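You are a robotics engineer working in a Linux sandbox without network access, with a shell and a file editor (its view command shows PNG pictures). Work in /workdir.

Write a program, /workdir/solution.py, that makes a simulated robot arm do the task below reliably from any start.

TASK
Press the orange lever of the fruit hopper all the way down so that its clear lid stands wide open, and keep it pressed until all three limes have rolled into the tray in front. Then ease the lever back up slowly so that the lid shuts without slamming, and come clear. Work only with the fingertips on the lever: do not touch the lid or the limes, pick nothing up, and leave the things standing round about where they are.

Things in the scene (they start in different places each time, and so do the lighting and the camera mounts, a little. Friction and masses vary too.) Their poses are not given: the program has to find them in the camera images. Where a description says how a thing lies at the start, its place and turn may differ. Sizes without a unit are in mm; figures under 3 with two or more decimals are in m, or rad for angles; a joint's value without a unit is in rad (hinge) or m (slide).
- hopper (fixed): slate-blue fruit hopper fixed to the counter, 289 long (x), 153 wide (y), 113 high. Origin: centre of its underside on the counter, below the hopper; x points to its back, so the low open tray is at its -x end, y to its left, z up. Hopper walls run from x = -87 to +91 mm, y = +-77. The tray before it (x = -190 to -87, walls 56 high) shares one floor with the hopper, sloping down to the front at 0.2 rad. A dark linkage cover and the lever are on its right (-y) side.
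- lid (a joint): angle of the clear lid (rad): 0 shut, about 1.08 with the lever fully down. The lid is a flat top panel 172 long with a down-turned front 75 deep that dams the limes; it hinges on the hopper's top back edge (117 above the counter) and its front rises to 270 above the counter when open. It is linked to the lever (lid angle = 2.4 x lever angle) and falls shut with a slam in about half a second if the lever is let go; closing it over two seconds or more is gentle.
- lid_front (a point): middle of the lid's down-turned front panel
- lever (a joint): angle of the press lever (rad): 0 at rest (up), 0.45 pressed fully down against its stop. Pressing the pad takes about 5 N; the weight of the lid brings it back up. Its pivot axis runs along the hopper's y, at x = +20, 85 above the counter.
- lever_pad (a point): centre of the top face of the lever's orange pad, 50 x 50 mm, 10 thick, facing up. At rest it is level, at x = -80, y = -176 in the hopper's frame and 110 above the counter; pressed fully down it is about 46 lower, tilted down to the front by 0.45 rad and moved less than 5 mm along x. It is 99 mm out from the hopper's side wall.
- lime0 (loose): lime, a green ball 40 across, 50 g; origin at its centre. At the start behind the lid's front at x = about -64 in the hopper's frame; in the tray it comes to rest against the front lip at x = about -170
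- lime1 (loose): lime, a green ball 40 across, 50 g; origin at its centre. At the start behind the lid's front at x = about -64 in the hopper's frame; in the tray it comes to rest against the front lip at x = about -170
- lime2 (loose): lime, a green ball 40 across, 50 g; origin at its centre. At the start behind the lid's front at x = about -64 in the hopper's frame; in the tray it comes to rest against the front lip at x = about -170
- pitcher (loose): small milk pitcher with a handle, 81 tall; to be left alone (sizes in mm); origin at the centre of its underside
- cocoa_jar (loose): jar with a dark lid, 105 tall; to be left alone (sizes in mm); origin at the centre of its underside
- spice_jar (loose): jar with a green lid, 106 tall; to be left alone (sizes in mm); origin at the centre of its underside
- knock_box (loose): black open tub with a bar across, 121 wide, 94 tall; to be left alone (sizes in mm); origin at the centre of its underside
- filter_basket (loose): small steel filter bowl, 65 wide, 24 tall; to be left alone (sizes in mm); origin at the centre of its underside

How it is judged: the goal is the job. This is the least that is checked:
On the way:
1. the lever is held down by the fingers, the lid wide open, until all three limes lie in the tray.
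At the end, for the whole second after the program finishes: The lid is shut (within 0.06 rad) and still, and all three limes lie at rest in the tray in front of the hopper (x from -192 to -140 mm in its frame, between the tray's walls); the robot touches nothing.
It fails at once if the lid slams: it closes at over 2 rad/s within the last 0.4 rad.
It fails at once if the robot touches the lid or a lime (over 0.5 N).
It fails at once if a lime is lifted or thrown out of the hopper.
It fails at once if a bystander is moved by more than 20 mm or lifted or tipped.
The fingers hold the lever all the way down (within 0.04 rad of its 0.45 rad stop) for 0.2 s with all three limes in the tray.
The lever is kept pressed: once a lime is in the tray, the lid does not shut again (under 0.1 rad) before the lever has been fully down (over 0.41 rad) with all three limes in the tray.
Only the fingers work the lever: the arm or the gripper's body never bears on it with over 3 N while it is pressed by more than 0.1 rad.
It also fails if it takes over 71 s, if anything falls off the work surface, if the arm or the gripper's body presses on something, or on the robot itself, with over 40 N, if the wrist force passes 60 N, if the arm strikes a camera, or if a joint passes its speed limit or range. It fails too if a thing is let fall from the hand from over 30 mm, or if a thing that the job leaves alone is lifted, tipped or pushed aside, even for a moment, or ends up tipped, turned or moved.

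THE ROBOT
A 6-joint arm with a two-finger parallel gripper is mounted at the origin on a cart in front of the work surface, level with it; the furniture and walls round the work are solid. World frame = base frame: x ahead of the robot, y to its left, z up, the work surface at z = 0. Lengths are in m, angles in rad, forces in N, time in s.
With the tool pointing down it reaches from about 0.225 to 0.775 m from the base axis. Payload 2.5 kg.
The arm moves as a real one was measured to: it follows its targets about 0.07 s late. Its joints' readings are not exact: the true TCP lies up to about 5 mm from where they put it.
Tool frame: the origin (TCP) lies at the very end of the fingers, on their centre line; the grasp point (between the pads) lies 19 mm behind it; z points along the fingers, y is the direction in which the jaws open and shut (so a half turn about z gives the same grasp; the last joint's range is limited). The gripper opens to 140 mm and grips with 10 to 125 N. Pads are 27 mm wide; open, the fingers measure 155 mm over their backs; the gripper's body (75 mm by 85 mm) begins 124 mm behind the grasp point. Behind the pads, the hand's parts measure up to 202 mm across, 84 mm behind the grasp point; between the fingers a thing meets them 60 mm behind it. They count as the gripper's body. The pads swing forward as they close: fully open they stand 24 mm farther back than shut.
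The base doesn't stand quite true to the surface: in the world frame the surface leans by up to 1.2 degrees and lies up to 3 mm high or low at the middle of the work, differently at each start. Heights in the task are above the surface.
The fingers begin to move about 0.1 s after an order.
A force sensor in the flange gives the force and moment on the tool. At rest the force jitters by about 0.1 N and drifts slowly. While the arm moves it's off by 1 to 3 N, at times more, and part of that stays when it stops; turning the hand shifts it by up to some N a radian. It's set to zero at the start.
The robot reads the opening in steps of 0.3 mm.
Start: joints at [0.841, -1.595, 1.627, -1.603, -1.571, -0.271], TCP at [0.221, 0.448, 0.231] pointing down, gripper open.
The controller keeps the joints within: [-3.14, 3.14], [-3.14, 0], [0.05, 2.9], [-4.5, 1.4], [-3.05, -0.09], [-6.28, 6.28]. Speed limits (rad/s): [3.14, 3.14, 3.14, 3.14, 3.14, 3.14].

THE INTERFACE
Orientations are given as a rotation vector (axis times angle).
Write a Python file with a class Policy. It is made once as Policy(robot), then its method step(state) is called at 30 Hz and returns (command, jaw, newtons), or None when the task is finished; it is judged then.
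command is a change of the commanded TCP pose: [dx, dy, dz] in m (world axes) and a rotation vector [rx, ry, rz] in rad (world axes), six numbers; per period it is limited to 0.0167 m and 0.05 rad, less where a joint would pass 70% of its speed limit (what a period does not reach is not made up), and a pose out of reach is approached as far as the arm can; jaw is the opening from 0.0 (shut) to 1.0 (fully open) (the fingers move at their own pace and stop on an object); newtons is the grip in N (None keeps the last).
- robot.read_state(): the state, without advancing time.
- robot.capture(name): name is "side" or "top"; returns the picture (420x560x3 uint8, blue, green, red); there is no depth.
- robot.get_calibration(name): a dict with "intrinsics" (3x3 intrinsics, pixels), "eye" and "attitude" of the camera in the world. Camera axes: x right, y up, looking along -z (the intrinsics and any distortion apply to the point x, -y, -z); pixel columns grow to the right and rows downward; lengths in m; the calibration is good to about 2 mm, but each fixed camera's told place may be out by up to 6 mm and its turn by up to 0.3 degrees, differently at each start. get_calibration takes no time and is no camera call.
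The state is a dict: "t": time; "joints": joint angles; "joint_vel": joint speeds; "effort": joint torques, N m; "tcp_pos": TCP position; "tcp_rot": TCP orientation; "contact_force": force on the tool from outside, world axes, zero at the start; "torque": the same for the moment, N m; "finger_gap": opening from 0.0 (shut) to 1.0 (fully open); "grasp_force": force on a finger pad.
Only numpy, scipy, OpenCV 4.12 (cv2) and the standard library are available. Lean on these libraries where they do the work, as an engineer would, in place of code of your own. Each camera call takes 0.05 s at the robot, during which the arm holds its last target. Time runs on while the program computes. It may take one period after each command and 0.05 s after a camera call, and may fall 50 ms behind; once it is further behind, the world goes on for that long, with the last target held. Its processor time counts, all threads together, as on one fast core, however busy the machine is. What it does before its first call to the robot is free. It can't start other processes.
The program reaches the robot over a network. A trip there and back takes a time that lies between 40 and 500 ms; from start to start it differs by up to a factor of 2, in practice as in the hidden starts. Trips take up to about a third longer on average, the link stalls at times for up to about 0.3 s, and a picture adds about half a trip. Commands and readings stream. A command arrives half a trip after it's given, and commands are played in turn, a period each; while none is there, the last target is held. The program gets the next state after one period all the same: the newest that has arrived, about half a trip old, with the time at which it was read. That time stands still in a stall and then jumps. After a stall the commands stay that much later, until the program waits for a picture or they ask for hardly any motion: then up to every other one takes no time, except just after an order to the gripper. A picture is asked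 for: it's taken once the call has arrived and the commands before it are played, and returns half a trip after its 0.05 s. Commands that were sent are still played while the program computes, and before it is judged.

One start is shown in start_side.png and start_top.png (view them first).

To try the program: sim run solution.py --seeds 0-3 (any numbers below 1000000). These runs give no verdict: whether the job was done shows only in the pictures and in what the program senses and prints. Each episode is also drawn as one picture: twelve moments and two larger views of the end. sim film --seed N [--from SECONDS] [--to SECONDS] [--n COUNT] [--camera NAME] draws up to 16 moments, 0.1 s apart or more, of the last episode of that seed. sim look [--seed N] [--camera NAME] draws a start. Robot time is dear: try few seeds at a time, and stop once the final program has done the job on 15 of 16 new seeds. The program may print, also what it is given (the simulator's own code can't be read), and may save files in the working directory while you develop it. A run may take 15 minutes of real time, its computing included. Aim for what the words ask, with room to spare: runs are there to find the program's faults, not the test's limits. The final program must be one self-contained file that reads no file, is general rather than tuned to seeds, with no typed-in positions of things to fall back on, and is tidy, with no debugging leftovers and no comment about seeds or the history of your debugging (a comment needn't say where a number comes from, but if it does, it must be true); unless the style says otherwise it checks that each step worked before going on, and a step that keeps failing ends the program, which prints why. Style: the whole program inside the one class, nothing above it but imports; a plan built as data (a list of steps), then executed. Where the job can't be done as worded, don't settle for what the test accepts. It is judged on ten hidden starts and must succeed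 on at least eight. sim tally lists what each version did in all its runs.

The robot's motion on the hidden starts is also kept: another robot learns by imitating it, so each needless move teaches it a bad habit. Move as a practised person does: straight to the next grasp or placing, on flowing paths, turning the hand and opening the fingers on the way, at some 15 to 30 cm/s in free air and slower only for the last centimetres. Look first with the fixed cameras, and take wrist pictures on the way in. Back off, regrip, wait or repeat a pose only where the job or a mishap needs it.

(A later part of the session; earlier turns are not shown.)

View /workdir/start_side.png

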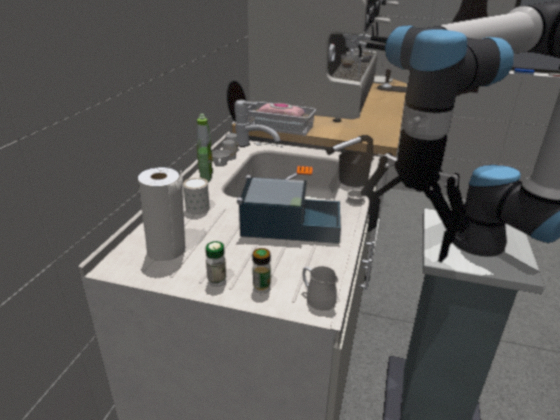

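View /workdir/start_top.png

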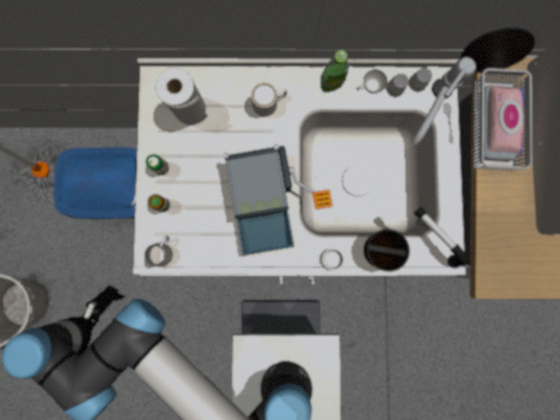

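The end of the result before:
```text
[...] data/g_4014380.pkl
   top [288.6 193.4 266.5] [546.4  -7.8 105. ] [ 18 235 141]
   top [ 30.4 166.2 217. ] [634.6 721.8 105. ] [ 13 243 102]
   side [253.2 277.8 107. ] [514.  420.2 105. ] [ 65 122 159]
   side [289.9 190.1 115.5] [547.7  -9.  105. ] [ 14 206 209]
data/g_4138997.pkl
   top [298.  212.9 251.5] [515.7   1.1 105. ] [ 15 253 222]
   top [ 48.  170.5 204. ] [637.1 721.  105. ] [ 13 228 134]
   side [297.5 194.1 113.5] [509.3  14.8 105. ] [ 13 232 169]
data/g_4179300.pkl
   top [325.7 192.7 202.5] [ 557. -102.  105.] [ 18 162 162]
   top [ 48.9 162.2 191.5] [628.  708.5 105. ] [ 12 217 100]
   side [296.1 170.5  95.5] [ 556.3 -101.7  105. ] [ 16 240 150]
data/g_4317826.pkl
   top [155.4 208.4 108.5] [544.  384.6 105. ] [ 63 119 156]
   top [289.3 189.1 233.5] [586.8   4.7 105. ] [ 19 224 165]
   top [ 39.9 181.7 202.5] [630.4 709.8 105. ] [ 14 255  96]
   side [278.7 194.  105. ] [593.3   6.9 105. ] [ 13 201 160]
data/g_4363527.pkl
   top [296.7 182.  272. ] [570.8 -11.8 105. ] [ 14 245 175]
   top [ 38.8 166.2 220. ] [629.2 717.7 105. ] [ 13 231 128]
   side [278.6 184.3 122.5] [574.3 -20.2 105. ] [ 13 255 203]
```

```bash
cd /workdir; cat > probe.py <<'E'
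import numpy as np, cv2, pickle
from scipy.spatial.transform import Rotation as R
from scipy.optimize import least_squares
def proj(c,P):
    q=R.from_rotvec(c['attitude']).inv().apply(np.reshape(P,(-1,3))-c['eye'])*[1,-1,-1]
    u=q@c['intrinsics'].T
    return (u[:,:2]/u[:,2:]).reshape(np.shape(P)[:-1]+(2,))
def back(c,uv,z):
    d=R.from_rotvec(c['attitude']).apply(np.linalg.solve(c['intrinsics'],[*uv,1])*[1,-1,-1])
    return c['eye']+d*(z-c['eye'][2])/d[2]
def blobs(im):
    h=cv2.cvtColor(im,cv2.COLOR_BGR2HSV)
    m=cv2.inRange(h,(4,150,110),(26,255,255))
    m=cv2.morphologyEx(m,cv2.MORPH_CLOSE,np.ones((3,3),np.uint8))
    out=[]
    for c in cv2.findContours(m,cv2.RETR_EXTERNAL,cv2.CHAIN_APPROX_NONE)[0]:
        M=cv2.moments(cv2.convexHull(c))
        if M['m00']>20: out.append((M['m10']/M['m00'],M['m01']/M['m00'],M['m00']))
    return out
def yaw_of(im,c,pad):
    ins=[];out=[]
    for a,b,n in [((-190,-77,56),(-190,77,56),(-1,0,0)),((-190,77,56),(-95,77,56),(0,1,0)),((-190,-77,56),(-95,-77,56),(0,-1,0)),((-80,77,113),(91,77,113),(0,1,0)),((95,-77,113),(95,77,113),(1,0,0))]:
        p=np.linspace(a,b,12)[1:-1]; ins+=list(p-7*np.array(n)); out+=list(p+7*np.array(n))
    P=(np.array([ins,out])-[-80,-176,105])/1000
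    Y=np.radians(np.arange(-180,180,1.))
    W=np.einsum('yij,knj->ykni',R.from_euler('z',Y).as_matrix(),P)+pad
    uv=proj(c,W).astype(np.float32).reshape(len(Y),-1,2)
    v=cv2.remap(cv2.GaussianBlur(im[...,2],(0,0),1),uv,None,cv2.INTER_LINEAR).reshape(len(Y),2,-1).astype(float)
    s=((v[:,1]-v[:,0])/(v[:,1]+v[:,0]+1)).mean(1)
    return Y[s.argmax()],s.max()
class Policy:
    def __init__(s, robot):
        s.r=robot; s.g=s.run(); s.log=[]; s.d={}; s.ph=''
    def step(s, st):
        s.st=st
        c=next(s.g,None)
        if c is None:
            s.d['log']=s.log
            pickle.dump(s.d,open(f'/workdir/data/p_{s.k}.pkl','wb')); print(s.k)
        else: s.log.append((s.ph,st,s.p.copy()))
        return c
    def go(s,p,rot=None):
        d=p-s.p; s.p=p.copy()
        return np.r_[d,np.zeros(3) if rot is None else rot],0.0,40
    def run(s):
        d=s.d; s.p=s.st['tcp_pos'].copy()
        for n in('top','side'):
            d[n]=s.r.capture(n); d[n+'_cal']=s.r.get_calibration(n)
        s.k=int(abs(d['top_cal']['eye'][0])*1e7)
        b=max([b for b in blobs(d['top']) if 200<b[0]<400 and 120<b[1]<280],key=lambda b:b[2])
        pad=back(d['top_cal'],b[:2],.105); yaw,sc=yaw_of(d['top'],d['top_cal'],pad)
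        b2=min(blobs(d['side']),key=lambda b:np.linalg.norm(back(d['side_cal'],b[:2],.105)-pad))
        f=lambda p:np.r_[(proj(d['top_cal'],p)-b[:2])/1.5,(proj(d['side_cal'],p)-b2[:2])/1.5,(p[2]-.105)/.0025]
        pad=least_squares(f,pad,x_scale=.01).x+[0,0,.005]
        print(pad,np.degrees(yaw),sc); d['pad']=pad; d['yaw']=yaw
        y=R.from_rotvec(s.st['tcp_rot']).apply([0,1,0]); turn=(yaw-np.arctan2(y[1],y[0])+np.pi/2)%np.pi-np.pi/2
        p0=s.p.copy(); p3=pad+[0,0,.02]; p2=np.r_[pad[:2],p0[2]]; p1=p2
        N=100; s.ph='reach'; e0=0
        for i in range(1,N+1):
            u=i/N; e=u*u*(3-2*u)
            yield s.go((1-e)**3*p0+3*e*(1-e)*p1+e**3*p3,np.array([0,0,turn*(e-e0)])); e0=e
        s.ph='press'
        while s.p[2]>pad[2]-.032: yield s.go(s.p-[0,0,.001])
        s.ph='creep'
        while s.st['contact_force'][2]<20 and s.p[2]>pad[2]-.065:
            yield s.go(s.p-[0,0,.00015])
        s.ph='hold'
        for i in range(15): yield s.go(s.p)
        for n in('top','side'): d[n+'_held']=s.r.capture(n)
        s.ph='up'
        while s.p[2]<pad[2]+.012: yield s.go(s.p+[0,0,.0006])
        s.ph='clear'
        for i in range(20): yield s.go(s.p+[0,0,.004])
        for n in('top','side'): d[n+'_end']=s.r.capture(n)
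E
python3 - <<'E'
import probe,pickle,glob,numpy as np
for f in sorted(glob.glob('data/g_*.pkl')):
    d=pickle.load(open(f,'rb'))
    for b in probe.blobs(d['top']):
        y,s=probe.yaw_of(d['top'],d['top_cal'],probe.back(d['top_cal'],b[:2],.105));print(f,np.round(b),np.degrees(y).round(),round(s,2))
E
sim run probe.py --seeds 0-1
```

```text
data/g_3865373.pkl [308. 193. 265.] 18.0 0.4
data/g_3865373.pkl [ 49. 169. 194.] 170.0 0.12
data/g_3903299.pkl [161. 211. 106.] 0.0 0.06
data/g_3903299.pkl [296. 181. 238.] 10.0 0.36
data/g_3903299.pkl [ 47. 176. 200.] 167.0 0.07
data/g_3944427.pkl [301. 201. 256.] 4.0 0.39
data/g_3944427.pkl [ 47. 174. 196.] 170.0 0.07
data/g_4014380.pkl [289. 193. 266.] 8.0 0.43
data/g_4014380.pkl [ 30. 166. 217.] -11.0 0.14
data/g_4138997.pkl [298. 213. 252.] 2.0 0.44
data/g_4138997.pkl [ 48. 170. 204.] 166.0 0.1
data/g_4179300.pkl [326. 193. 202.] 12.0 0.3
data/g_4179300.pkl [ 49. 162. 192.] 170.0 0.11
data/g_4317826.pkl [155. 208. 108.] 10.0 0.06
data/g_4317826.pkl [289. 189. 234.] 4.0 0.38
data/g_4317826.pkl [ 40. 182. 202.] 169.0 0.13
data/g_4363527.pkl [297. 182. 272.] 28.0 0.38
data/g_4363527.pkl [ 39. 166. 220.] 169.0 0.11
seed 0: ran (14.45 s)
  peaks (forces smoothed over 0.04 s; joint_speed as a share of its limit): {'wrist_N': 35.24, 'joint_speed': 0.34}
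  printed:
    [0.51390643 0.00268272 0.10878649] 2.0 0.435070833241951
    4138997
seed 1: ran (15.87 s)
  peaks (forces smoothed over 0.04 s; joint_speed as a share of its limit): {'wrist_N': 32.98, 'joint_speed': 0.39}
  printed:
    [ 0.57162018 -0.01269885  0.11070138] 28.0 0.3810851268556508
    4363527
seed 0 drawn, picture: /workdir/pics/film_10_0.png
seed 1 drawn, picture: /workdir/pics/film_10_1.png
2 run
```

View /workdir/pics/film_10_0.png

```bash
cd /workdir; python3 - <<'E'
import pickle,glob,numpy as np,cv2
rows=[]
for f in sorted(glob.glob('data/p_*.pkl')):
    d=pickle.load(open(f,'rb')); print(f)
    for i,(ph,st,p) in enumerate(d['log']):
        if (ph=='reach' and i%10==0) or ph=='press' or (ph!='reach' and i%3==0):
            print(ph,f"{st['t']:.2f} cmd {1000*(p[2]-d['pad'][2]):.1f}",np.round((st['tcp_pos']-d['pad'])*1000,1),np.round(st['contact_force'],1),np.round(st['torque'],2),round(st['finger_gap'],2))
    rows.append(np.hstack([cv2.resize(d[n][110:290,190:380],None,fx=2.5,fy=2.5,interpolation=cv2.INTER_CUBIC) for n in('top_held','side_held','top_end','side_end')]))
cv2.imwrite('m.png',np.vstack(rows))
E
```

View /workdir/m.png

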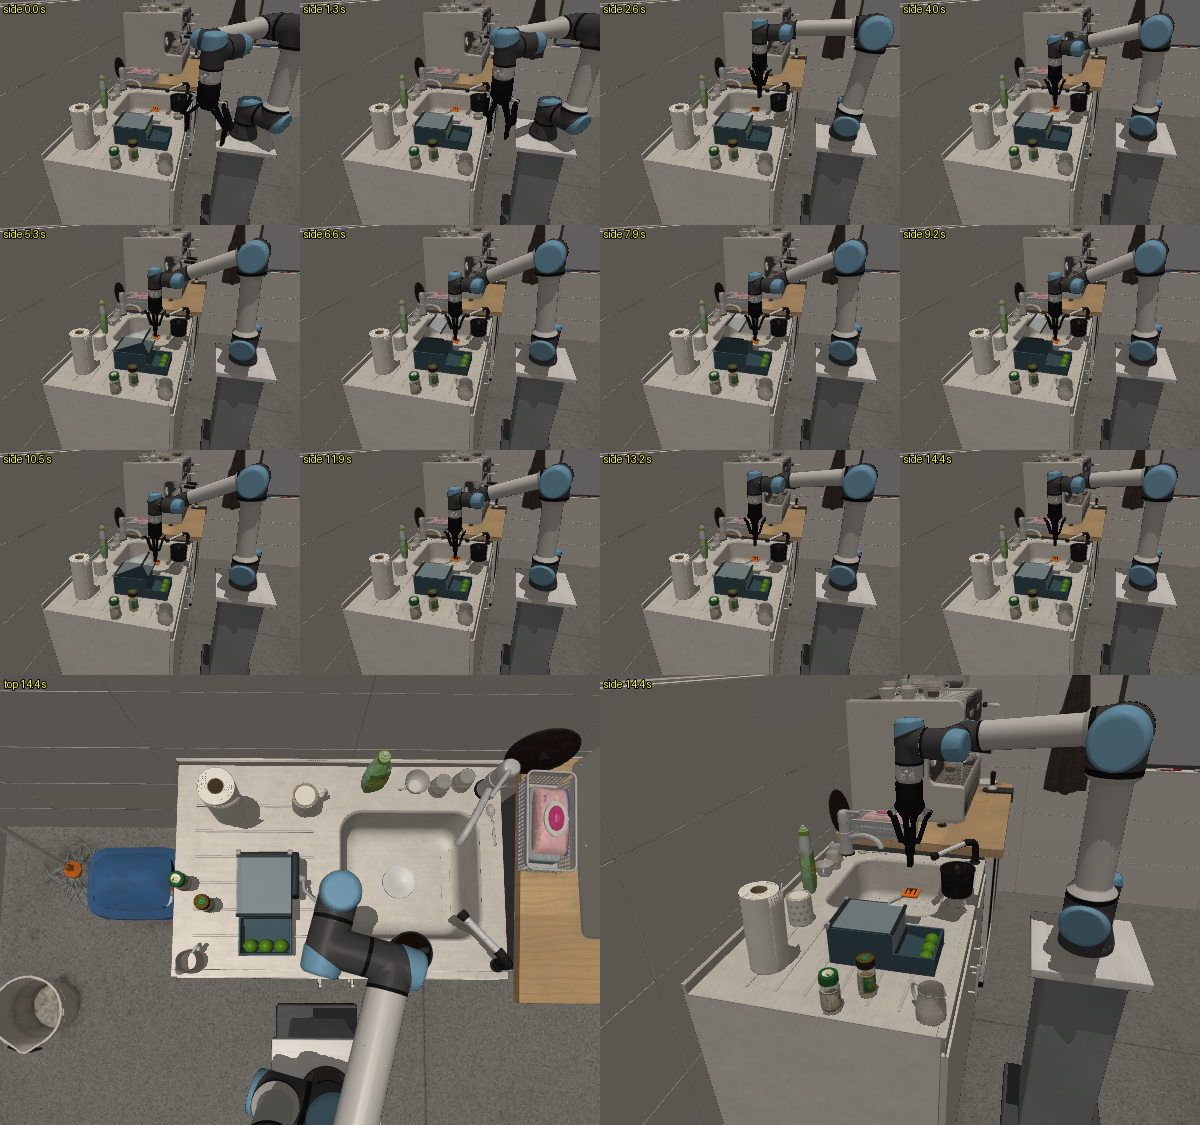

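```text
data/p_4138997.pkl
reach 0.00 cmd 122.4 [-292.5  445.6  122.4] [0. 0. 0.] [-0. -0.  0.] 1.0
reach 1.02 cmd 122.4 [-291.9  444.7  122.4] [-0.4  1.1 -0.3] [ 0.16  0.07 -0.  ] 0.99
reach 1.34 cmd 122.3 [-264.2  402.6  122.4] [-1.1  1.1 -1.2] [0.1  0.07 0.  ] 0.42
reach 1.68 cmd 121.2 [-204.   311.1  122.3] [-1.1  0.1 -0.1] [ 0.03  0.04 -0.  ] 0.0
reach 2.00 cmd 117.4 [-136.3  208.1  121.3] [-1.   0.3 -0.2] [-0.    0.01  0.  ] 0.0
reach 2.35 cmd 108.4 [-73.5 112.2 117.3] [-1.  -0.2 -0.4] [-0.07  0.    0.  ] 0.0
reach 2.68 cmd 92.7 [-32.9  50.2 108.2] [-1.9 -0.2 -0.5] [-0.06  0.03  0.01] 0.0
reach 3.01 cmd 70.7 [-11.4  17.4  92.8] [-2.9 -0.4  0.2] [-0.03  0.05  0.  ] 0.0
reach 3.34 cmd 46.4 [-2.5  3.8 70.9] [-2.6 -0.3  0. ] [-0.02  0.09  0.01] 0.0
reach 3.67 cmd 26.9 [-0.3  0.4 46.6] [-3.4  0.3  0.1] [-0.    0.1   0.01] 0.0
press 4.01 cmd 19.0 [-0.  0. 27.] [-3.1  0.5 -0. ] [0.   0.11 0.  ] 0.0
press 4.05 cmd 18.0 [-0.   0.  25.3] [-3.2  0.2 -0.2] [0.   0.11 0.01] 0.0
press 4.08 cmd 17.0 [-0.   0.  24.4] [-3.1  0.   0.2] [0.   0.11 0.01] 0.0
press 4.11 cmd 16.0 [ 0.   0.  23.3] [-2.9 -0.   0.2] [-0.01  0.1   0.01] 0.0
press 4.15 cmd 15.0 [-0.   0.  22.1] [-3.2  0.2  0. ] [-0.   0.1  0. ] 0.0
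press 4.18 cmd 14.0 [-0.   0.  21.4] [-3.2 -0.1 -0.3] [0.   0.11 0.01] 0.0
press 4.22 cmd 13.0 [-0.1  0.  20.8] [-2.7  0.1  0.2] [0.   0.1  0.01] 0.0
press 4.24 cmd 12.0 [-0.1  0.  20.4] [-3.  -0.2  0.3] [-0.02  0.09  0.  ] 0.0
press 4.28 cmd 11.0 [-0.   0.  20.1] [-2.9 -0.1  0.1] [-0.01  0.11  0.01] 0.0
press 4.32 cmd 10.0 [ 0.  -0.  19.6] [-3.   0.2  0.3] [-0.01  0.1   0.01] 0.0
press 4.34 cmd 9.0 [ 0.1 -0.  19. ] [-3.4 -0.2 -0. ] [-0.01  0.11  0.01] 0.0
press 4.38 cmd 8.0 [ 0.1 -0.  17.9] [-3.7 -0.1 -0.1] [-0.01  0.12  0.01] 0.0
press 4.41 cmd 7.0 [ 0.  -0.  17.1] [-3.5  0.3 -0. ] [-0.01  0.12  0.01] 0.0
press 4.44 cmd 6.0 [ 0.  -0.  16.1] [-3.  -0.2  0.1] [-0.01  0.11  0.01] 0.0
press 4.47 cmd 5.0 [ 0.   0.  15.1] [-2.9  0.3  0.1] [-0.    0.11  0.01] 0.0
press 4.51 cmd 4.0 [ 0.   0.  14.1] [-3.1 -0.3  0.3] [-0.02  0.11  0.01] 0.0
press 4.55 cmd 3.0 [ 0.  -0.  12.8] [-3.   0.3  0.3] [-0.01  0.1   0.01] 0.0
press 4.58 cmd 2.0 [-0.  -0.  11.8] [-3.  -0.1  0.2] [-0.01  0.11  0.01] 0.0
press 4.61 cmd 1.0 [ 0.   0.  11.1] [-3.6  0.2  0.3] [-0.    0.12  0.  ] 0.0
press 4.65 cmd -0.0 [0.  0.  9.8] [-3.2 -0.  -0. ] [-0.02  0.12  0.  ] 0.0
press 4.68 cmd -1.0 [ 0.  -0.   8.8] [-3.6 -0.4  0.5] [-0.01  0.11  0.  ] 0.0
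press 4.71 cmd -2.0 [0.  0.  8.1] [-3.2 -0.1  0.6] [-0.    0.11 -0.  ] 0.0
press 4.73 cmd -3.0 [0.  0.  7.3] [-3.1 -0.2  0.4] [-0.01  0.11  0.01] 0.0
press 4.78 cmd -4.0 [ 0.  -0.   5.9] [-5.3 -0.5 10.1] [0.06 1.   0.04] -0.0
press 4.82 cmd -5.0 [-0. -0.  5.] [-7.4  0.1  6.9] [0.17 1.53 0.05] -0.0
press 4.85 cmd -6.0 [-0.1 -0.   4.1] [-8.2 -0.3  6.4] [0.12 1.84 0.06] -0.0
press 4.87 cmd -7.0 [-0.2 -0.   3.6] [-9.  -0.2  7.5] [0.1  2.05 0.05] -0.0
press 4.91 cmd -8.0 [-0.3 -0.   2.3] [-10.1   0.1   7.5] [0.11 2.56 0.05] -0.0
press 4.94 cmd -9.0 [-0.5 -0.   1.2] [-11.3   0.3   7.7] [0.1  2.77 0.05] -0.0
press 4.97 cmd -10.0 [-0.4 -0.   0.2] [-10.   -0.1   6.7] [0.08 2.4  0.04] -0.0
press 5.02 cmd -11.0 [-0.5 -0.  -1. ] [-10.3   0.    7. ] [0.1  2.48 0.04] -0.0
press 5.05 cmd -12.0 [-0.5 -0.  -2. ] [-10.9  -0.    7.7] [0.08 2.72 0.04] -0.0
press 5.08 cmd -13.0 [-0.5 -0.  -3.1] [-10.6   0.1   7. ] [0.09 2.63 0.03] -0.0
press 5.11 cmd -14.0 [-0.5 -0.  -3.8] [-11.6  -0.1   7.3] [0.09 2.78 0.03] -0.0
press 5.14 cmd -15.0 [-0.6 -0.  -4.8] [-11.4  -0.2   6.3] [0.08 2.75 0.04] -0.0
press 5.18 cmd -16.0 [-0.6 -0.  -6.1] [-11.7  -0.4   7.1] [0.08 2.88 0.04] -0.0
press 5.21 cmd -17.0 [-0.6 -0.  -6.9] [-11.5  -0.3   6.9] [0.08 2.86 0.03] -0.0
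press 5.25 cmd -18.0 [-0.6  0.  -8.1] [-11.7  -0.6   6.8] [0.08 2.92 0.03] -0.0
press 5.28 cmd -19.0 [-0.6  0.  -9.1] [-10.   -0.    6.6] [0.08 2.59 0.03] -0.0
press 5.31 cmd -20.0 [-0.6  0.  -9.9] [-10.9   0.1   6.3] [0.11 2.87 0.03] -0.0
press 5.35 cmd -21.0 [ -0.7   0.  -11.2] [-11.7   0.6   6.9] [0.11 3.02 0.03] -0.0
press 5.38 cmd -22.0 [ -0.7   0.  -12. ] [-12.    0.6   6.5] [0.11 3.09 0.02] -0.0
press 5.41 cmd -23.0 [ -0.8   0.  -13. ] [-12.2   0.5   6.1] [0.11 3.15 0.02] -0.0
press 5.44 cmd -24.0 [ -0.8   0.  -14. ] [-12.5  -0.1   6.4] [0.1  3.22 0.03] -0.0
press 5.47 cmd -25.0 [ -0.8   0.  -15. ] [-12.5   0.3   6. ] [0.12 3.24 0.02] -0.0
press 5.51 cmd -26.0 [ -0.9   0.  -16.1] [-12.5   0.    5.7] [0.12 3.26 0.02] -0.0
press 5.55 cmd -27.0 [ -0.9   0.1 -17.3] [-12.3   0.5   6. ] [0.14 3.26 0.03] -0.0
press 5.58 cmd -28.0 [ -0.9   0.1 -18.1] [-12.4   0.5   5.2] [0.15 3.24 0.02] -0.0
press 5.61 cmd -29.0 [ -0.9   0.1 -19.1] [-12.4   0.8   5.4] [0.16 3.22 0.01] -0.0
press 5.64 cmd -30.0 [ -0.9   0.1 -20.1] [-12.4   0.5   4.9] [0.17 3.17 0.02] -0.0
press 5.67 cmd -31.0 [ -0.9   0.1 -21.1] [-11.5   0.4   5.1] [0.18 3.09 0.02] -0.0
press 5.71 cmd -32.0 [ -0.9   0.1 -22.1] [-11.3   0.    4.8] [0.2  3.   0.02] -0.0
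creep 5.78 cmd -32.3 [ -0.8   0.1 -24.4] [-10.9   0.5   4.5] [0.25 2.77 0.01] -0.0
creep 5.88 cmd -32.8 [ -0.7   0.1 -27.3] [-9.5  0.6  4.3] [0.31 2.33 0.01] -0.0
creep 5.98 cmd -33.2 [ -0.5   0.2 -30.3] [-8.2  1.4  4. ] [0.4  1.8  0.01] -0.0
creep 6.08 cmd -33.7 [ -0.4   0.2 -32.2] [-6.4  1.7  2.3] [0.41 1.2  0.  ] -0.0
creep 6.18 cmd -34.1 [ -0.3   0.2 -32.7] [-6.6  1.5  2.8] [0.44 1.26 0.01] -0.0
creep 6.28 cmd -34.5 [ -0.3   0.2 -33.1] [-6.6  1.5  2.4] [0.45 1.17 0.  ] -0.0
creep 6.38 cmd -35.0 [ -0.2   0.2 -33.5] [-5.6  1.7  2.5] [0.47 1.08 0.  ] -0.0
creep 6.48 cmd -35.4 [ -0.2   0.2 -34. ] [-5.8  1.6  2.9] [0.48 0.97 0.01] -0.0
creep 6.58 cmd -35.9 [ -0.1   0.2 -34.4] [-5.4  1.6  3. ] [0.5  0.87 0.01] -0.0
creep 6.68 cmd -36.3 [ -0.1   0.2 -34.8] [-4.9  1.7  2.9] [0.52 0.76 0.01] -0.0
creep 6.78 cmd -36.8 [ -0.1   0.2 -35.2] [-5.   1.7  2.9] [0.53 0.66 0.01] -0.0
creep 6.88 cmd -37.2 [ -0.    0.2 -35.6] [-4.8  1.8  2.8] [0.55 0.56 0.01] -0.0
creep 6.98 cmd -37.7 [  0.    0.2 -36.1] [-4.5  2.   3. ] [0.56 0.44 0.01] -0.0
creep 7.07 cmd -38.1 [  0.1   0.2 -36.4] [-5.6  2.2  6.8] [0.69 0.78 0.01] -0.0
creep 7.17 cmd -38.6 [  0.2   0.2 -36.6] [-7.3  2.9 11.5] [0.84 1.32 0.02] -0.0
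creep 7.28 cmd -39.0 [  0.4   0.2 -36.8] [-8.4  3.2 15.7] [0.97 1.81 0.02] -0.0
hold 7.38 cmd -39.3 [  0.5   0.2 -37. ] [-10.    3.1  20.8] [1.11 2.37 0.02] -0.0
hold 7.48 cmd -39.3 [  0.6   0.1 -37.2] [-11.5   3.7  25.3] [1.23 2.88 0.02] -0.0
hold 7.58 cmd -39.3 [  0.7   0.1 -37.3] [-13.    4.2  29.6] [1.37 3.36 0.03] -0.0
hold 7.67 cmd -39.3 [  0.8   0.1 -37.5] [-14.4   4.5  33.4] [1.48 3.83 0.03] -0.0
hold 7.78 cmd -39.3 [  0.8   0.1 -37.5] [-14.3   4.5  32.7] [1.47 3.84 0.02] -0.0
up 7.88 cmd -38.7 [  0.8   0.1 -37.5] [-14.4   4.2  33. ] [1.47 3.85 0.03] -0.0
up 8.77 cmd -36.9 [  0.8   0.1 -37.5] [-14.3   4.5  32.8] [1.47 3.84 0.03] -0.0
up 8.88 cmd -35.1 [  0.8   0.1 -37.5] [-14.3   4.3  32.7] [1.48 3.85 0.03] -0.0
up 8.97 cmd -33.3 [  0.7   0.1 -37.3] [-13.7   3.9  28.6] [1.36 3.56 0.03] -0.0
up 9.07 cmd -31.5 [  0.3   0.2 -36.5] [-8.3  2.1 10.5] [0.82 1.7  0.02] -0.0
up 9.17 cmd -29.7 [ -0.    0.2 -35.6] [-4.5  1.4  2. ] [0.48 0.57 0.02] -0.0
up 9.27 cmd -27.9 [ -0.2   0.2 -34. ] [-5.6  1.3  2.2] [0.42 1.   0.01] -0.0
up 9.37 cmd -26.1 [ -0.3   0.2 -32.3] [-6.4  1.2  1.4] [0.37 1.37 0.01] -0.0
up 9.45 cmd -24.3 [ -0.5   0.2 -30.9] [-7.9  0.9  1.6] [0.32 1.7  0.01] -0.0
up 9.57 cmd -22.5 [ -0.5   0.1 -28.8] [-8.1  0.5  2.2] [0.2  1.8  0.01] -0.0
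up 9.67 cmd -20.7 [ -0.6   0.1 -27.1] [-9.8 -0.   3.5] [0.19 2.22 0.01] -0.0
up 9.78 cmd -18.9 [ -0.5   0.1 -25.6] [-8.6 -0.1  2.4] [0.09 1.89 0.  ] -0.0
up 9.87 cmd -17.1 [ -0.6   0.  -24. ] [-9.1  0.1  2.5] [0.08 2.09 0.  ] -0.0
up 9.97 cmd -15.3 [ -0.6   0.  -22.2] [-10.   -0.3   2.7] [0.03 2.25 0.02] -0.0
up 10.07 cmd -13.5 [ -0.7   0.  -20.2] [-10.    0.3   3.1] [0.02 2.35 0.02] -0.0
up 10.17 cmd -11.7 [ -0.7   0.  -18.6] [-9.9  0.4  3.3] [-0.    2.38  0.02] -0.0
up 10.27 cmd -9.9 [ -0.7  -0.  -16.7] [-10.   -0.3   3.2] [-0.03  2.39  0.02] -0.0
up 10.37 cmd -8.1 [ -0.6  -0.  -14.9] [-10.   -0.4   3.9] [-0.04  2.35  0.02] -0.0
up 10.47 cmd -6.3 [ -0.6  -0.  -12.9] [-9.1  0.   4. ] [-0.03  2.21  0.02] -0.0
up 10.57 cmd -4.5 [ -0.5  -0.  -11.1] [-9.1 -0.3  4.4] [-0.05  2.03  0.02] -0.0
up 10.67 cmd -2.7 [-0.4 -0.  -9.4] [-7.7 -0.4  4.7] [-0.05  1.79  0.02] -0.0
up 10.77 cmd -0.9 [-0.3 -0.  -7.5] [-7.7 -0.1  4.7] [-0.04  1.5   0.02] -0.0
up 10.88 cmd 0.9 [-0.1 -0.1 -5.5] [-6.4 -0.1  4.5] [-0.03  1.09  0.02] -0.0
up 10.97 cmd 2.7 [ 0.  -0.1 -3.6] [-4.6 -0.5  4. ] [-0.03  0.62  0.02] -0.0
up 11.07 cmd 4.5 [ 0.2 -0.1 -1.7] [-3.7 -0.1  3.5] [-0.03  0.11  0.01] -0.0
up 11.18 cmd 6.3 [ 0.4 -0.1  0.2] [-2.2 -0.3  3.3] [-0.02 -0.47  0.  ] 0.0
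up 11.27 cmd 8.1 [ 0.6 -0.1  1.9] [-0.8 -0.2  3.3] [-0.01 -0.93 -0.01] 0.0
up 11.38 cmd 9.9 [ 0.7 -0.1  3.9] [-0.5 -0.5  3.1] [-0.02 -0.94 -0.02] 0.0
up 11.47 cmd 11.7 [ 0.7 -0.1  5.5] [-0.4 -0.2  2.6] [-0.03 -0.94 -0.03] 0.0
clear 11.56 cmd 20.3 [ 0.1 -0.   6.8] [-3.4  0.  -0.4] [-0.    0.13 -0.  ] 0.0
clear 11.68 cmd 32.3 [-0.   0.   8.8] [-3.3 -0.5 -0.3] [-0.01  0.1   0.01] 0.0
clear 11.77 cmd 44.3 [-0.   0.  10.4] [-3.2 -0.3 -0.4] [-0.01  0.1   0.01] 0.0
clear 11.87 cmd 56.3 [-0.3  0.1 13.1] [-3.9 -0.1 -2.8] [-0.01  0.12  0.01] 0.0
clear 11.97 cmd 68.3 [-0.1  0.  24.7] [-3.2 -0.7 -0.7] [-0.02  0.11  0.  ] 0.0
clear 12.07 cmd 80.3 [ 0.   0.  35.9] [-2.7 -0.3 -0.6] [-0.01  0.09  0.  ] 0.0
clear 12.17 cmd 92.3 [ 0.   0.  47.9] [-3.5 -0.2 -1.2] [-0.01  0.11  0.01] 0.0
data/p_4363527.pkl
reach 0.00 cmd 120.5 [-350.2  461.   120.5] [0. 0. 0.] [0.01 0.   0.  ] 1.0
reach 0.99 cmd 120.5 [-349.5  460.1  120.5] [-0.7  1.2 -0.1] [ 0.13  0.09 -0.  ] 1.0
reach 1.32 cmd 120.3 [-314.9  414.7  120.5] [-0.2  1.4  0.2] [ 0.09  0.07 -0.  ] 0.42
reach 1.66 cmd 119.3 [-242.2  319.2  120.4] [-0.1  1.9 -0.9] [0.02 0.02 0.  ] 0.0
reach 1.99 cmd 115.6 [-159.3  210.   119.3] [0.5 1.1 0. ] [-0.03 -0.03  0.  ] 0.0
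reach 2.33 cmd 106.8 [-88.1 116.1 115.5] [1.5 1.1 0.3] [-0.07 -0.05 -0.01] 0.0
reach 2.65 cmd 91.3 [-40.3  53.1 106.8] [1.8 1.9 0.8] [-0.05 -0.05 -0.02] 0.0
reach 2.98 cmd 69.7 [-13.7  18.   91.4] [ 1.2  2.3 -0. ] [-0.03 -0.03 -0.02] 0.0
reach 3.32 cmd 45.9 [-3.   4.  69.9] [1.5 3.  0.2] [-0.   -0.02 -0.02] 0.0
reach 3.66 cmd 26.7 [-0.3  0.4 45.5] [ 1.6  3.3 -0.4] [ 0.01 -0.02 -0.04] 0.0
press 3.99 cmd 19.0 [-0.   0.  26.5] [ 1.2  3.5 -0. ] [ 0.01 -0.01 -0.03] 0.0
press 4.03 cmd 18.0 [-0.   0.  25.2] [ 0.9  3.5 -0.1] [ 0.01 -0.02 -0.03] 0.0
press 4.05 cmd 17.0 [-0.   0.  24.3] [1.7 4.  0. ] [ 0.01 -0.01 -0.03] 0.0
press 4.09 cmd 16.0 [-0.  0. 23.] [ 1.9  4.  -0.5] [ 0.01 -0.01 -0.04] 0.0
press 4.12 cmd 15.0 [-0.   0.  22.1] [ 1.8  3.3 -0.1] [ 0.01 -0.01 -0.04] 0.0
press 4.15 cmd 14.0 [-0.1  0.  21.5] [2.  3.6 0.2] [ 0.01 -0.01 -0.05] 0.0
press 4.19 cmd 13.0 [-0.1  0.  20.7] [1.7 3.4 0. ] [ 0.   -0.01 -0.04] 0.0
press 4.22 cmd 12.0 [-0.1  0.  20.3] [ 1.9  3.5 -0.3] [ 0.01 -0.01 -0.04] 0.0
press 4.26 cmd 11.0 [-0.1  0.  20. ] [1.8 3.3 0.4] [ 0.01 -0.01 -0.04] 0.0
press 4.29 cmd 10.0 [ 0.  -0.  19.6] [1.7 3.9 0.8] [ 0.02 -0.02 -0.04] 0.0
press 4.32 cmd 9.0 [ 0.1 -0.  19.1] [2.  3.6 0.6] [ 0.02 -0.02 -0.05] 0.0
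press 4.35 cmd 8.0 [ 0.1 -0.  18.1] [1.3 4.  0.4] [ 0.01 -0.02 -0.04] 0.0
press 4.39 cmd 7.0 [ 0.   0.  16.9] [1.4 3.6 0.3] [ 0.01 -0.01 -0.04] 0.0
press 4.42 cmd 6.0 [ 0.  -0.  15.9] [1.7 3.  0.4] [ 0.01 -0.01 -0.04] 0.0
press 4.46 cmd 5.0 [ 0.   0.  14.8] [1.7 3.3 0.5] [ 0.01 -0.01 -0.04] 0.0
press 4.49 cmd 4.0 [ 0.  -0.  13.8] [2.  3.7 0.3] [ 0.01 -0.01 -0.04] 0.0
press 4.53 cmd 3.0 [-0.   0.  12.8] [2.3 3.8 0.1] [ 0.   -0.01 -0.03] 0.0
press 4.56 cmd 2.0 [-0.   0.  11.8] [2.  3.9 0.3] [ 0.01 -0.01 -0.04] 0.0
press 4.58 cmd 1.0 [-0.   0.  11.1] [1.9 3.6 0.6] [ 0.01 -0.01 -0.04] 0.0
press 4.62 cmd -0.0 [-0.   0.   9.8] [2.1 3.4 0.5] [ 0.01 -0.01 -0.04] 0.0
press 4.66 cmd -1.0 [ 0.  -0.   8.8] [1.9 3.4 0.1] [ 0.01 -0.01 -0.04] 0.0
press 4.69 cmd -2.0 [-0.   0.   7.8] [1.9 3.4 0.1] [ 0.01 -0.02 -0.04] 0.0
press 4.72 cmd -3.0 [-0.   0.   6.8] [1.9 3.7 0.3] [ 0.01 -0.01 -0.04] 0.0
press 4.76 cmd -4.0 [ 0.  -0.   5.8] [2.1 3.6 0.6] [ 0.02 -0.   -0.04] 0.0
press 4.78 cmd -5.0 [-0.  -0.   5.1] [1.9 3.8 0.2] [ 0.02 -0.01 -0.04] 0.0
press 4.82 cmd -6.0 [0.  0.  4.1] [2.1 3.9 0.3] [ 0.02 -0.01 -0.04] 0.0
press 4.86 cmd -7.0 [ 0.  -0.   2.8] [2.1 3.7 0.6] [ 0.01 -0.02 -0.05] 0.0
press 4.89 cmd -8.0 [ 0.  -0.   1.9] [0.3 3.2 9.9] [-0.08  0.61 -0.03] 0.0
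press 4.92 cmd -9.0 [ 0.  -0.1  1. ] [-2.2  3.   7.4] [-0.12  1.41 -0.02] 0.0
press 4.96 cmd -10.0 [-0.1 -0.1  0.1] [-2.6  2.5  6. ] [-0.19  1.43 -0.01] -0.0
press 4.99 cmd -11.0 [-0.1 -0.2 -0.9] [-3.5  2.1  7.4] [-0.31  1.76 -0.01] -0.0
press 5.03 cmd -12.0 [-0.2 -0.2 -1.9] [-4.4  2.1  7.9] [-0.47  2.16 -0.02] -0.0
press 5.06 cmd -13.0 [-0.3 -0.3 -2.9] [-5.9  1.8  8.1] [-0.63  2.53 -0.02] -0.0
press 5.09 cmd -14.0 [-0.5 -0.4 -3.9] [-6.7  1.3  8.3] [-0.78  2.84 -0.01] -0.0
press 5.12 cmd -15.0 [-0.6 -0.4 -4.9] [-7.   0.9  8.6] [-0.92  3.14 -0.01] -0.0
press 5.16 cmd -16.0 [-0.7 -0.5 -6. ] [-8.2  0.4  8.5] [-1.06  3.43 -0.  ] -0.0
press 5.19 cmd -17.0 [-0.7 -0.5 -7. ] [-6.1  0.9  7.6] [-0.9   2.67 -0.02] -0.0
press 5.22 cmd -18.0 [-0.6 -0.5 -7.8] [-6.9  1.   8.1] [-1.04  3.06 -0.02] -0.0
press 5.26 cmd -19.0 [-0.7 -0.6 -9. ] [-8.4  0.6  7.6] [-1.21  3.46 -0.02] -0.0
press 5.29 cmd -20.0 [ -0.8  -0.6 -10.1] [-8.6 -0.2  7.7] [-1.21  3.35 -0.02] -0.0
press 5.33 cmd -21.0 [ -0.7  -0.6 -11. ] [-6.5  0.6  7.3] [-1.08  2.77 -0.02] -0.0
press 5.36 cmd -22.0 [ -0.7  -0.6 -12. ] [-7.9 -0.3  7.6] [-1.25  3.32 -0.02] -0.0
press 5.39 cmd -23.0 [ -0.7  -0.6 -13.1] [-7.  -0.   6.4] [-1.15  2.86 -0.02] -0.0
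press 5.42 cmd -24.0 [ -0.7  -0.6 -13.8] [-6.6 -0.   6.4] [-1.17  2.88 -0.02] -0.0
press 5.45 cmd -25.0 [ -0.7  -0.6 -14.8] [-7.6 -0.5  6.9] [-1.25  3.15 -0.02] -0.0
press 5.49 cmd -26.0 [ -0.7  -0.6 -16.1] [-7.5 -0.4  6.5] [-1.35  3.24 -0.02] -0.0
press 5.53 cmd -27.0 [ -0.8  -0.7 -17.1] [-7.7 -0.6  6.8] [-1.4   3.34 -0.02] -0.0
press 5.56 cmd -28.0 [ -0.8  -0.7 -18.2] [-7.7 -0.7  6.6] [-1.45  3.41 -0.03] -0.0
press 5.59 cmd -29.0 [ -0.9  -0.7 -19.2] [-8.5 -0.5  6.1] [-1.49  3.46 -0.03] -0.0
press 5.62 cmd -30.0 [ -0.9  -0.7 -19.9] [-8.9 -0.7  6.1] [-1.53  3.5  -0.01] -0.0
press 5.65 cmd -31.0 [ -0.9  -0.7 -21. ] [-7.8 -0.4  5.6] [-1.38  3.2  -0.02] -0.0
press 5.68 cmd -32.0 [ -0.8  -0.6 -21.9] [-6.1  0.3  5.3] [-1.21  2.68 -0.03] -0.0
creep 5.76 cmd -32.3 [ -0.8  -0.6 -24.2] [-6.8 -0.2  5.4] [-1.31  2.91 -0.04] -0.0
creep 5.85 cmd -32.8 [ -0.8  -0.6 -27. ] [-6.5 -0.3  4.8] [-1.29  2.79 -0.03] -0.0
creep 5.96 cmd -33.2 [ -0.7  -0.6 -30.2] [-6.   0.3  4.3] [-1.17  2.5  -0.03] -0.0
creep 6.06 cmd -33.7 [ -0.7  -0.5 -32.3] [-4.   0.1  3.1] [-1.13  2.02 -0.05] -0.0
creep 6.16 cmd -34.1 [ -0.6  -0.5 -32.7] [-4.3  0.5  3.3] [-1.07  2.13 -0.04] -0.0
creep 6.26 cmd -34.5 [ -0.6  -0.5 -33.2] [-4.7  0.8  3.3] [-1.05  2.09 -0.04] -0.0
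creep 6.36 cmd -35.0 [ -0.6  -0.5 -33.6] [-4.5  0.9  3.1] [-1.02  2.03 -0.03] -0.0
creep 6.46 cmd -35.4 [ -0.6  -0.5 -34. ] [-4.6  0.9  3.3] [-0.99  1.97 -0.04] -0.0
creep 6.56 cmd -35.9 [ -0.5  -0.5 -34.5] [-3.6  0.8  3.2] [-0.96  1.89 -0.04] -0.0
creep 6.65 cmd -36.3 [ -0.5  -0.4 -34.9] [-3.5  1.2  3.2] [-0.92  1.83 -0.05] -0.0
creep 6.76 cmd -36.8 [ -0.5  -0.4 -35.4] [-3.4  1.2  3.4] [-0.88  1.75 -0.04] -0.0
creep 6.85 cmd -37.2 [ -0.5  -0.4 -35.8] [-3.1  1.5  3.2] [-0.85  1.68 -0.05] -0.0
creep 6.95 cmd -37.7 [ -0.4  -0.4 -36.2] [-2.7  1.6  3.1] [-0.81  1.6  -0.05] -0.0
creep 7.05 cmd -38.1 [ -0.4  -0.4 -36.7] [-2.1  1.2  2.8] [-0.78  1.52 -0.05] -0.0
creep 7.16 cmd -38.6 [ -0.4  -0.4 -37.1] [-2.4  1.5  2.7] [-0.73  1.43 -0.05] -0.0
creep 7.26 cmd -39.0 [ -0.4  -0.3 -37.6] [-2.3  1.5  3. ] [-0.69  1.36 -0.05] -0.0
creep 7.36 cmd -39.5 [ -0.3  -0.3 -38. ] [-2.3  1.4  3.3] [-0.64  1.27 -0.05] -0.0
creep 7.46 cmd -39.9 [ -0.3  -0.3 -38.4] [-1.9  1.6  3.3] [-0.6   1.19 -0.04] -0.0
creep 7.56 cmd -40.4 [ -0.3  -0.3 -38.9] [-1.7  1.8  3.1] [-0.55  1.1  -0.04] -0.0
creep 7.65 cmd -40.8 [ -0.2  -0.3 -39.3] [-1.2  1.9  3. ] [-0.5   1.02 -0.04] -0.0
creep 7.76 cmd -41.3 [ -0.2  -0.3 -39.8] [-0.8  2.   3.2] [-0.45  0.91 -0.05] -0.0
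creep 7.86 cmd -41.7 [ -0.2  -0.2 -40.2] [-0.4  2.2  3. ] [-0.39  0.82 -0.05] -0.0
creep 7.96 cmd -42.2 [ -0.1  -0.2 -40.6] [-0.1  2.2  2.9] [-0.34  0.72 -0.05] -0.0
creep 8.06 cmd -42.6 [ -0.1  -0.2 -41.1] [-0.2  2.8  3.4] [-0.29  0.63 -0.05] -0.0
creep 8.16 cmd -43.1 [ -0.   -0.2 -41.5] [0.7 3.1 3.1] [-0.24  0.53 -0.06] -0.0
creep 8.26 cmd -43.5 [  0.1  -0.1 -41.8] [-1.2  3.2  7.8] [-0.06  1.   -0.04] -0.0
creep 8.36 cmd -44.0 [  0.2  -0.1 -41.9] [-2.5  3.5 11.8] [ 0.09  1.49 -0.04] -0.0
creep 8.46 cmd -44.4 [  0.3  -0.1 -42.1] [-4.4  4.2 16. ] [ 0.26  1.98 -0.03] -0.0
hold 8.56 cmd -44.7 [  0.3  -0.1 -42.3] [-5.9  4.4 20. ] [ 0.43  2.48 -0.02] -0.0
hold 8.66 cmd -44.7 [  0.4  -0.1 -42.5] [-7.5  5.1 24.2] [ 0.6   2.99 -0.01] -0.0
hold 8.76 cmd -44.7 [  0.5  -0.1 -42.7] [-8.9  5.6 28.6] [ 0.76  3.51 -0.  ] -0.0
hold 8.85 cmd -44.7 [  0.6  -0.1 -42.8] [-10.2   6.   31.6] [ 0.88  3.91 -0.  ] -0.0
hold 8.95 cmd -44.7 [  0.6  -0.1 -42.8] [-10.3   5.9  31.3] [0.87 3.91 0.  ] -0.0
up 9.06 cmd -44.1 [  0.6  -0.1 -42.8] [-10.5   5.9  31.1] [0.87 3.9  0.  ] -0.0
up 9.95 cmd -42.3 [  0.6  -0.1 -42.7] [-10.5   5.9  31.2] [0.88 3.9  0.01] -0.0
up 10.05 cmd -40.5 [  0.6  -0.1 -42.7] [-10.4   6.1  31.3] [0.87 3.89 0.01] -0.0
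up 10.14 cmd -38.7 [  0.5  -0.1 -42.6] [-9.   5.1 26.6] [ 0.68  3.56 -0.01] -0.0
up 10.24 cmd -36.9 [  0.2  -0.1 -41.9] [-3.3  3.6 10.1] [ 0.01  1.75 -0.04] -0.0
up 10.35 cmd -35.1 [ -0.1  -0.2 -40.9] [-0.3  2.2  2. ] [-0.38  0.7  -0.04] -0.0
up 10.45 cmd -33.3 [ -0.2  -0.2 -39.2] [-1.1  2.3  2.3] [-0.57  1.07 -0.06] -0.0
up 10.54 cmd -31.5 [ -0.4  -0.3 -37.7] [-2.3  1.6  1.4] [-0.74  1.38 -0.05] -0.0
up 10.65 cmd -29.7 [ -0.5  -0.4 -35.8] [-3.1  1.1  1.7] [-0.91  1.72 -0.05] -0.0
up 10.75 cmd -27.9 [ -0.5  -0.4 -33.9] [-2.5  1.3  1.9] [-0.82  1.56 -0.04] -0.0
up 10.85 cmd -26.1 [ -0.5  -0.4 -32.2] [-3.7  1.3  2.4] [-0.96  1.87 -0.05] -0.0
up 10.95 cmd -24.3 [ -0.6  -0.5 -30.4] [-4.1  0.9  2.5] [-1.05  2.07 -0.05] -0.0
up 11.05 cmd -22.5 [ -0.6  -0.5 -28.6] [-4.6  0.7  2.8] [-1.1   2.22 -0.04] -0.0
up 11.14 cmd -20.7 [ -0.7  -0.5 -26.9] [-4.8  0.3  2.5] [-1.15  2.32 -0.04] -0.0
up 11.25 cmd -18.9 [ -0.7  -0.5 -25. ] [-5.2  0.   3.2] [-1.17  2.4  -0.03] -0.0
up 11.35 cmd -17.1 [ -0.7  -0.5 -23.1] [-4.9  0.4  3.2] [-1.15  2.41 -0.04] -0.0
up 11.45 cmd -15.3 [ -0.6  -0.5 -21.3] [-4.9  0.1  3.8] [-1.12  2.39 -0.03] -0.0
up 11.55 cmd -13.5 [ -0.6  -0.5 -19.5] [-4.7  0.6  4.3] [-1.05  2.31 -0.03] -0.0
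up 11.65 cmd -11.7 [ -0.5  -0.5 -17.6] [-4.5  0.5  4.1] [-0.97  2.17 -0.04] -0.0
up 11.74 cmd -9.9 [ -0.5  -0.4 -15.9] [-3.7  0.9  4.2] [-0.88  1.99 -0.03] -0.0
up 11.85 cmd -8.1 [ -0.4  -0.4 -13.9] [-3.5  0.9  4.9] [-0.73  1.73 -0.03] -0.0
up 11.95 cmd -6.3 [ -0.2  -0.3 -12.1] [-2.3  1.6  4.7] [-0.57  1.43 -0.03] -0.0
up 12.05 cmd -4.5 [ -0.1  -0.3 -10.2] [-1.2  2.1  4.7] [-0.38  1.05 -0.03] -0.0
up 12.15 cmd -2.7 [ 0.  -0.2 -8.3] [-0.   3.   4.3] [-0.18  0.62 -0.04] -0.0
up 12.25 cmd -0.9 [ 0.2 -0.1 -6.5] [1.4 3.9 4.4] [ 0.05  0.14 -0.04] -0.0
up 12.35 cmd 0.9 [ 0.4  0.  -4.6] [3.2 4.  4. ] [ 0.3  -0.42 -0.05] 0.0
up 12.45 cmd 2.7 [ 0.6  0.1 -2.7] [4.8 5.2 3.9] [ 0.6  -1.07 -0.06] 0.0
up 12.55 cmd 4.5 [ 0.7  0.2 -0.9] [5.1 5.2 3.9] [ 0.56 -1.08 -0.06] 0.0
up 12.63 cmd 6.3 [0.6 0.1 0.6] [4.6 5.4 3.9] [ 0.53 -1.02 -0.08] 0.0
up 12.75 cmd 8.1 [0.3 0.1 2.4] [ 0.9  3.4 -0.3] [-0.01  0.05 -0.04] -0.0
up 12.85 cmd 9.9 [0. 0. 4.] [ 2.2  4.  -0.2] [ 0.   -0.02 -0.05] -0.0
up 12.95 cmd 11.7 [-0.   0.   5.8] [1.9 3.8 0.1] [ 0.   -0.01 -0.04] -0.0
clear 13.05 cmd 20.3 [-0.   0.   7.5] [1.7 3.6 0. ] [ 0.   -0.02 -0.05] -0.0
clear 13.15 cmd 32.3 [-0.  -0.   9.3] [ 1.6  3.6 -0.1] [ 0.01 -0.01 -0.04] -0.0
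clear 13.25 cmd 44.3 [-0.   0.  11.2] [ 2.2  4.1 -0. ] [ 0.   -0.01 -0.05] -0.0
clear 13.34 cmd 56.3 [-0.4  0.1 15.9] [ 2.2  3.5 -1.5] [ 0.01  0.01 -0.04] -0.0
clear 13.45 cmd 68.3 [-0.   0.  28.8] [1.7 3.1 0.2] [ 0.01 -0.01 -0.05] -0.0
clear 13.55 cmd 80.3 [ 0.   0.  40.9] [ 2.   4.1 -0.2] [ 0.   -0.   -0.05] -0.0
clear 13.65 cmd 92.3 [ 0.  -0.  52.9] [ 2.5  3.8 -0.6] [ 0.01 -0.   -0.05] -0.0
```

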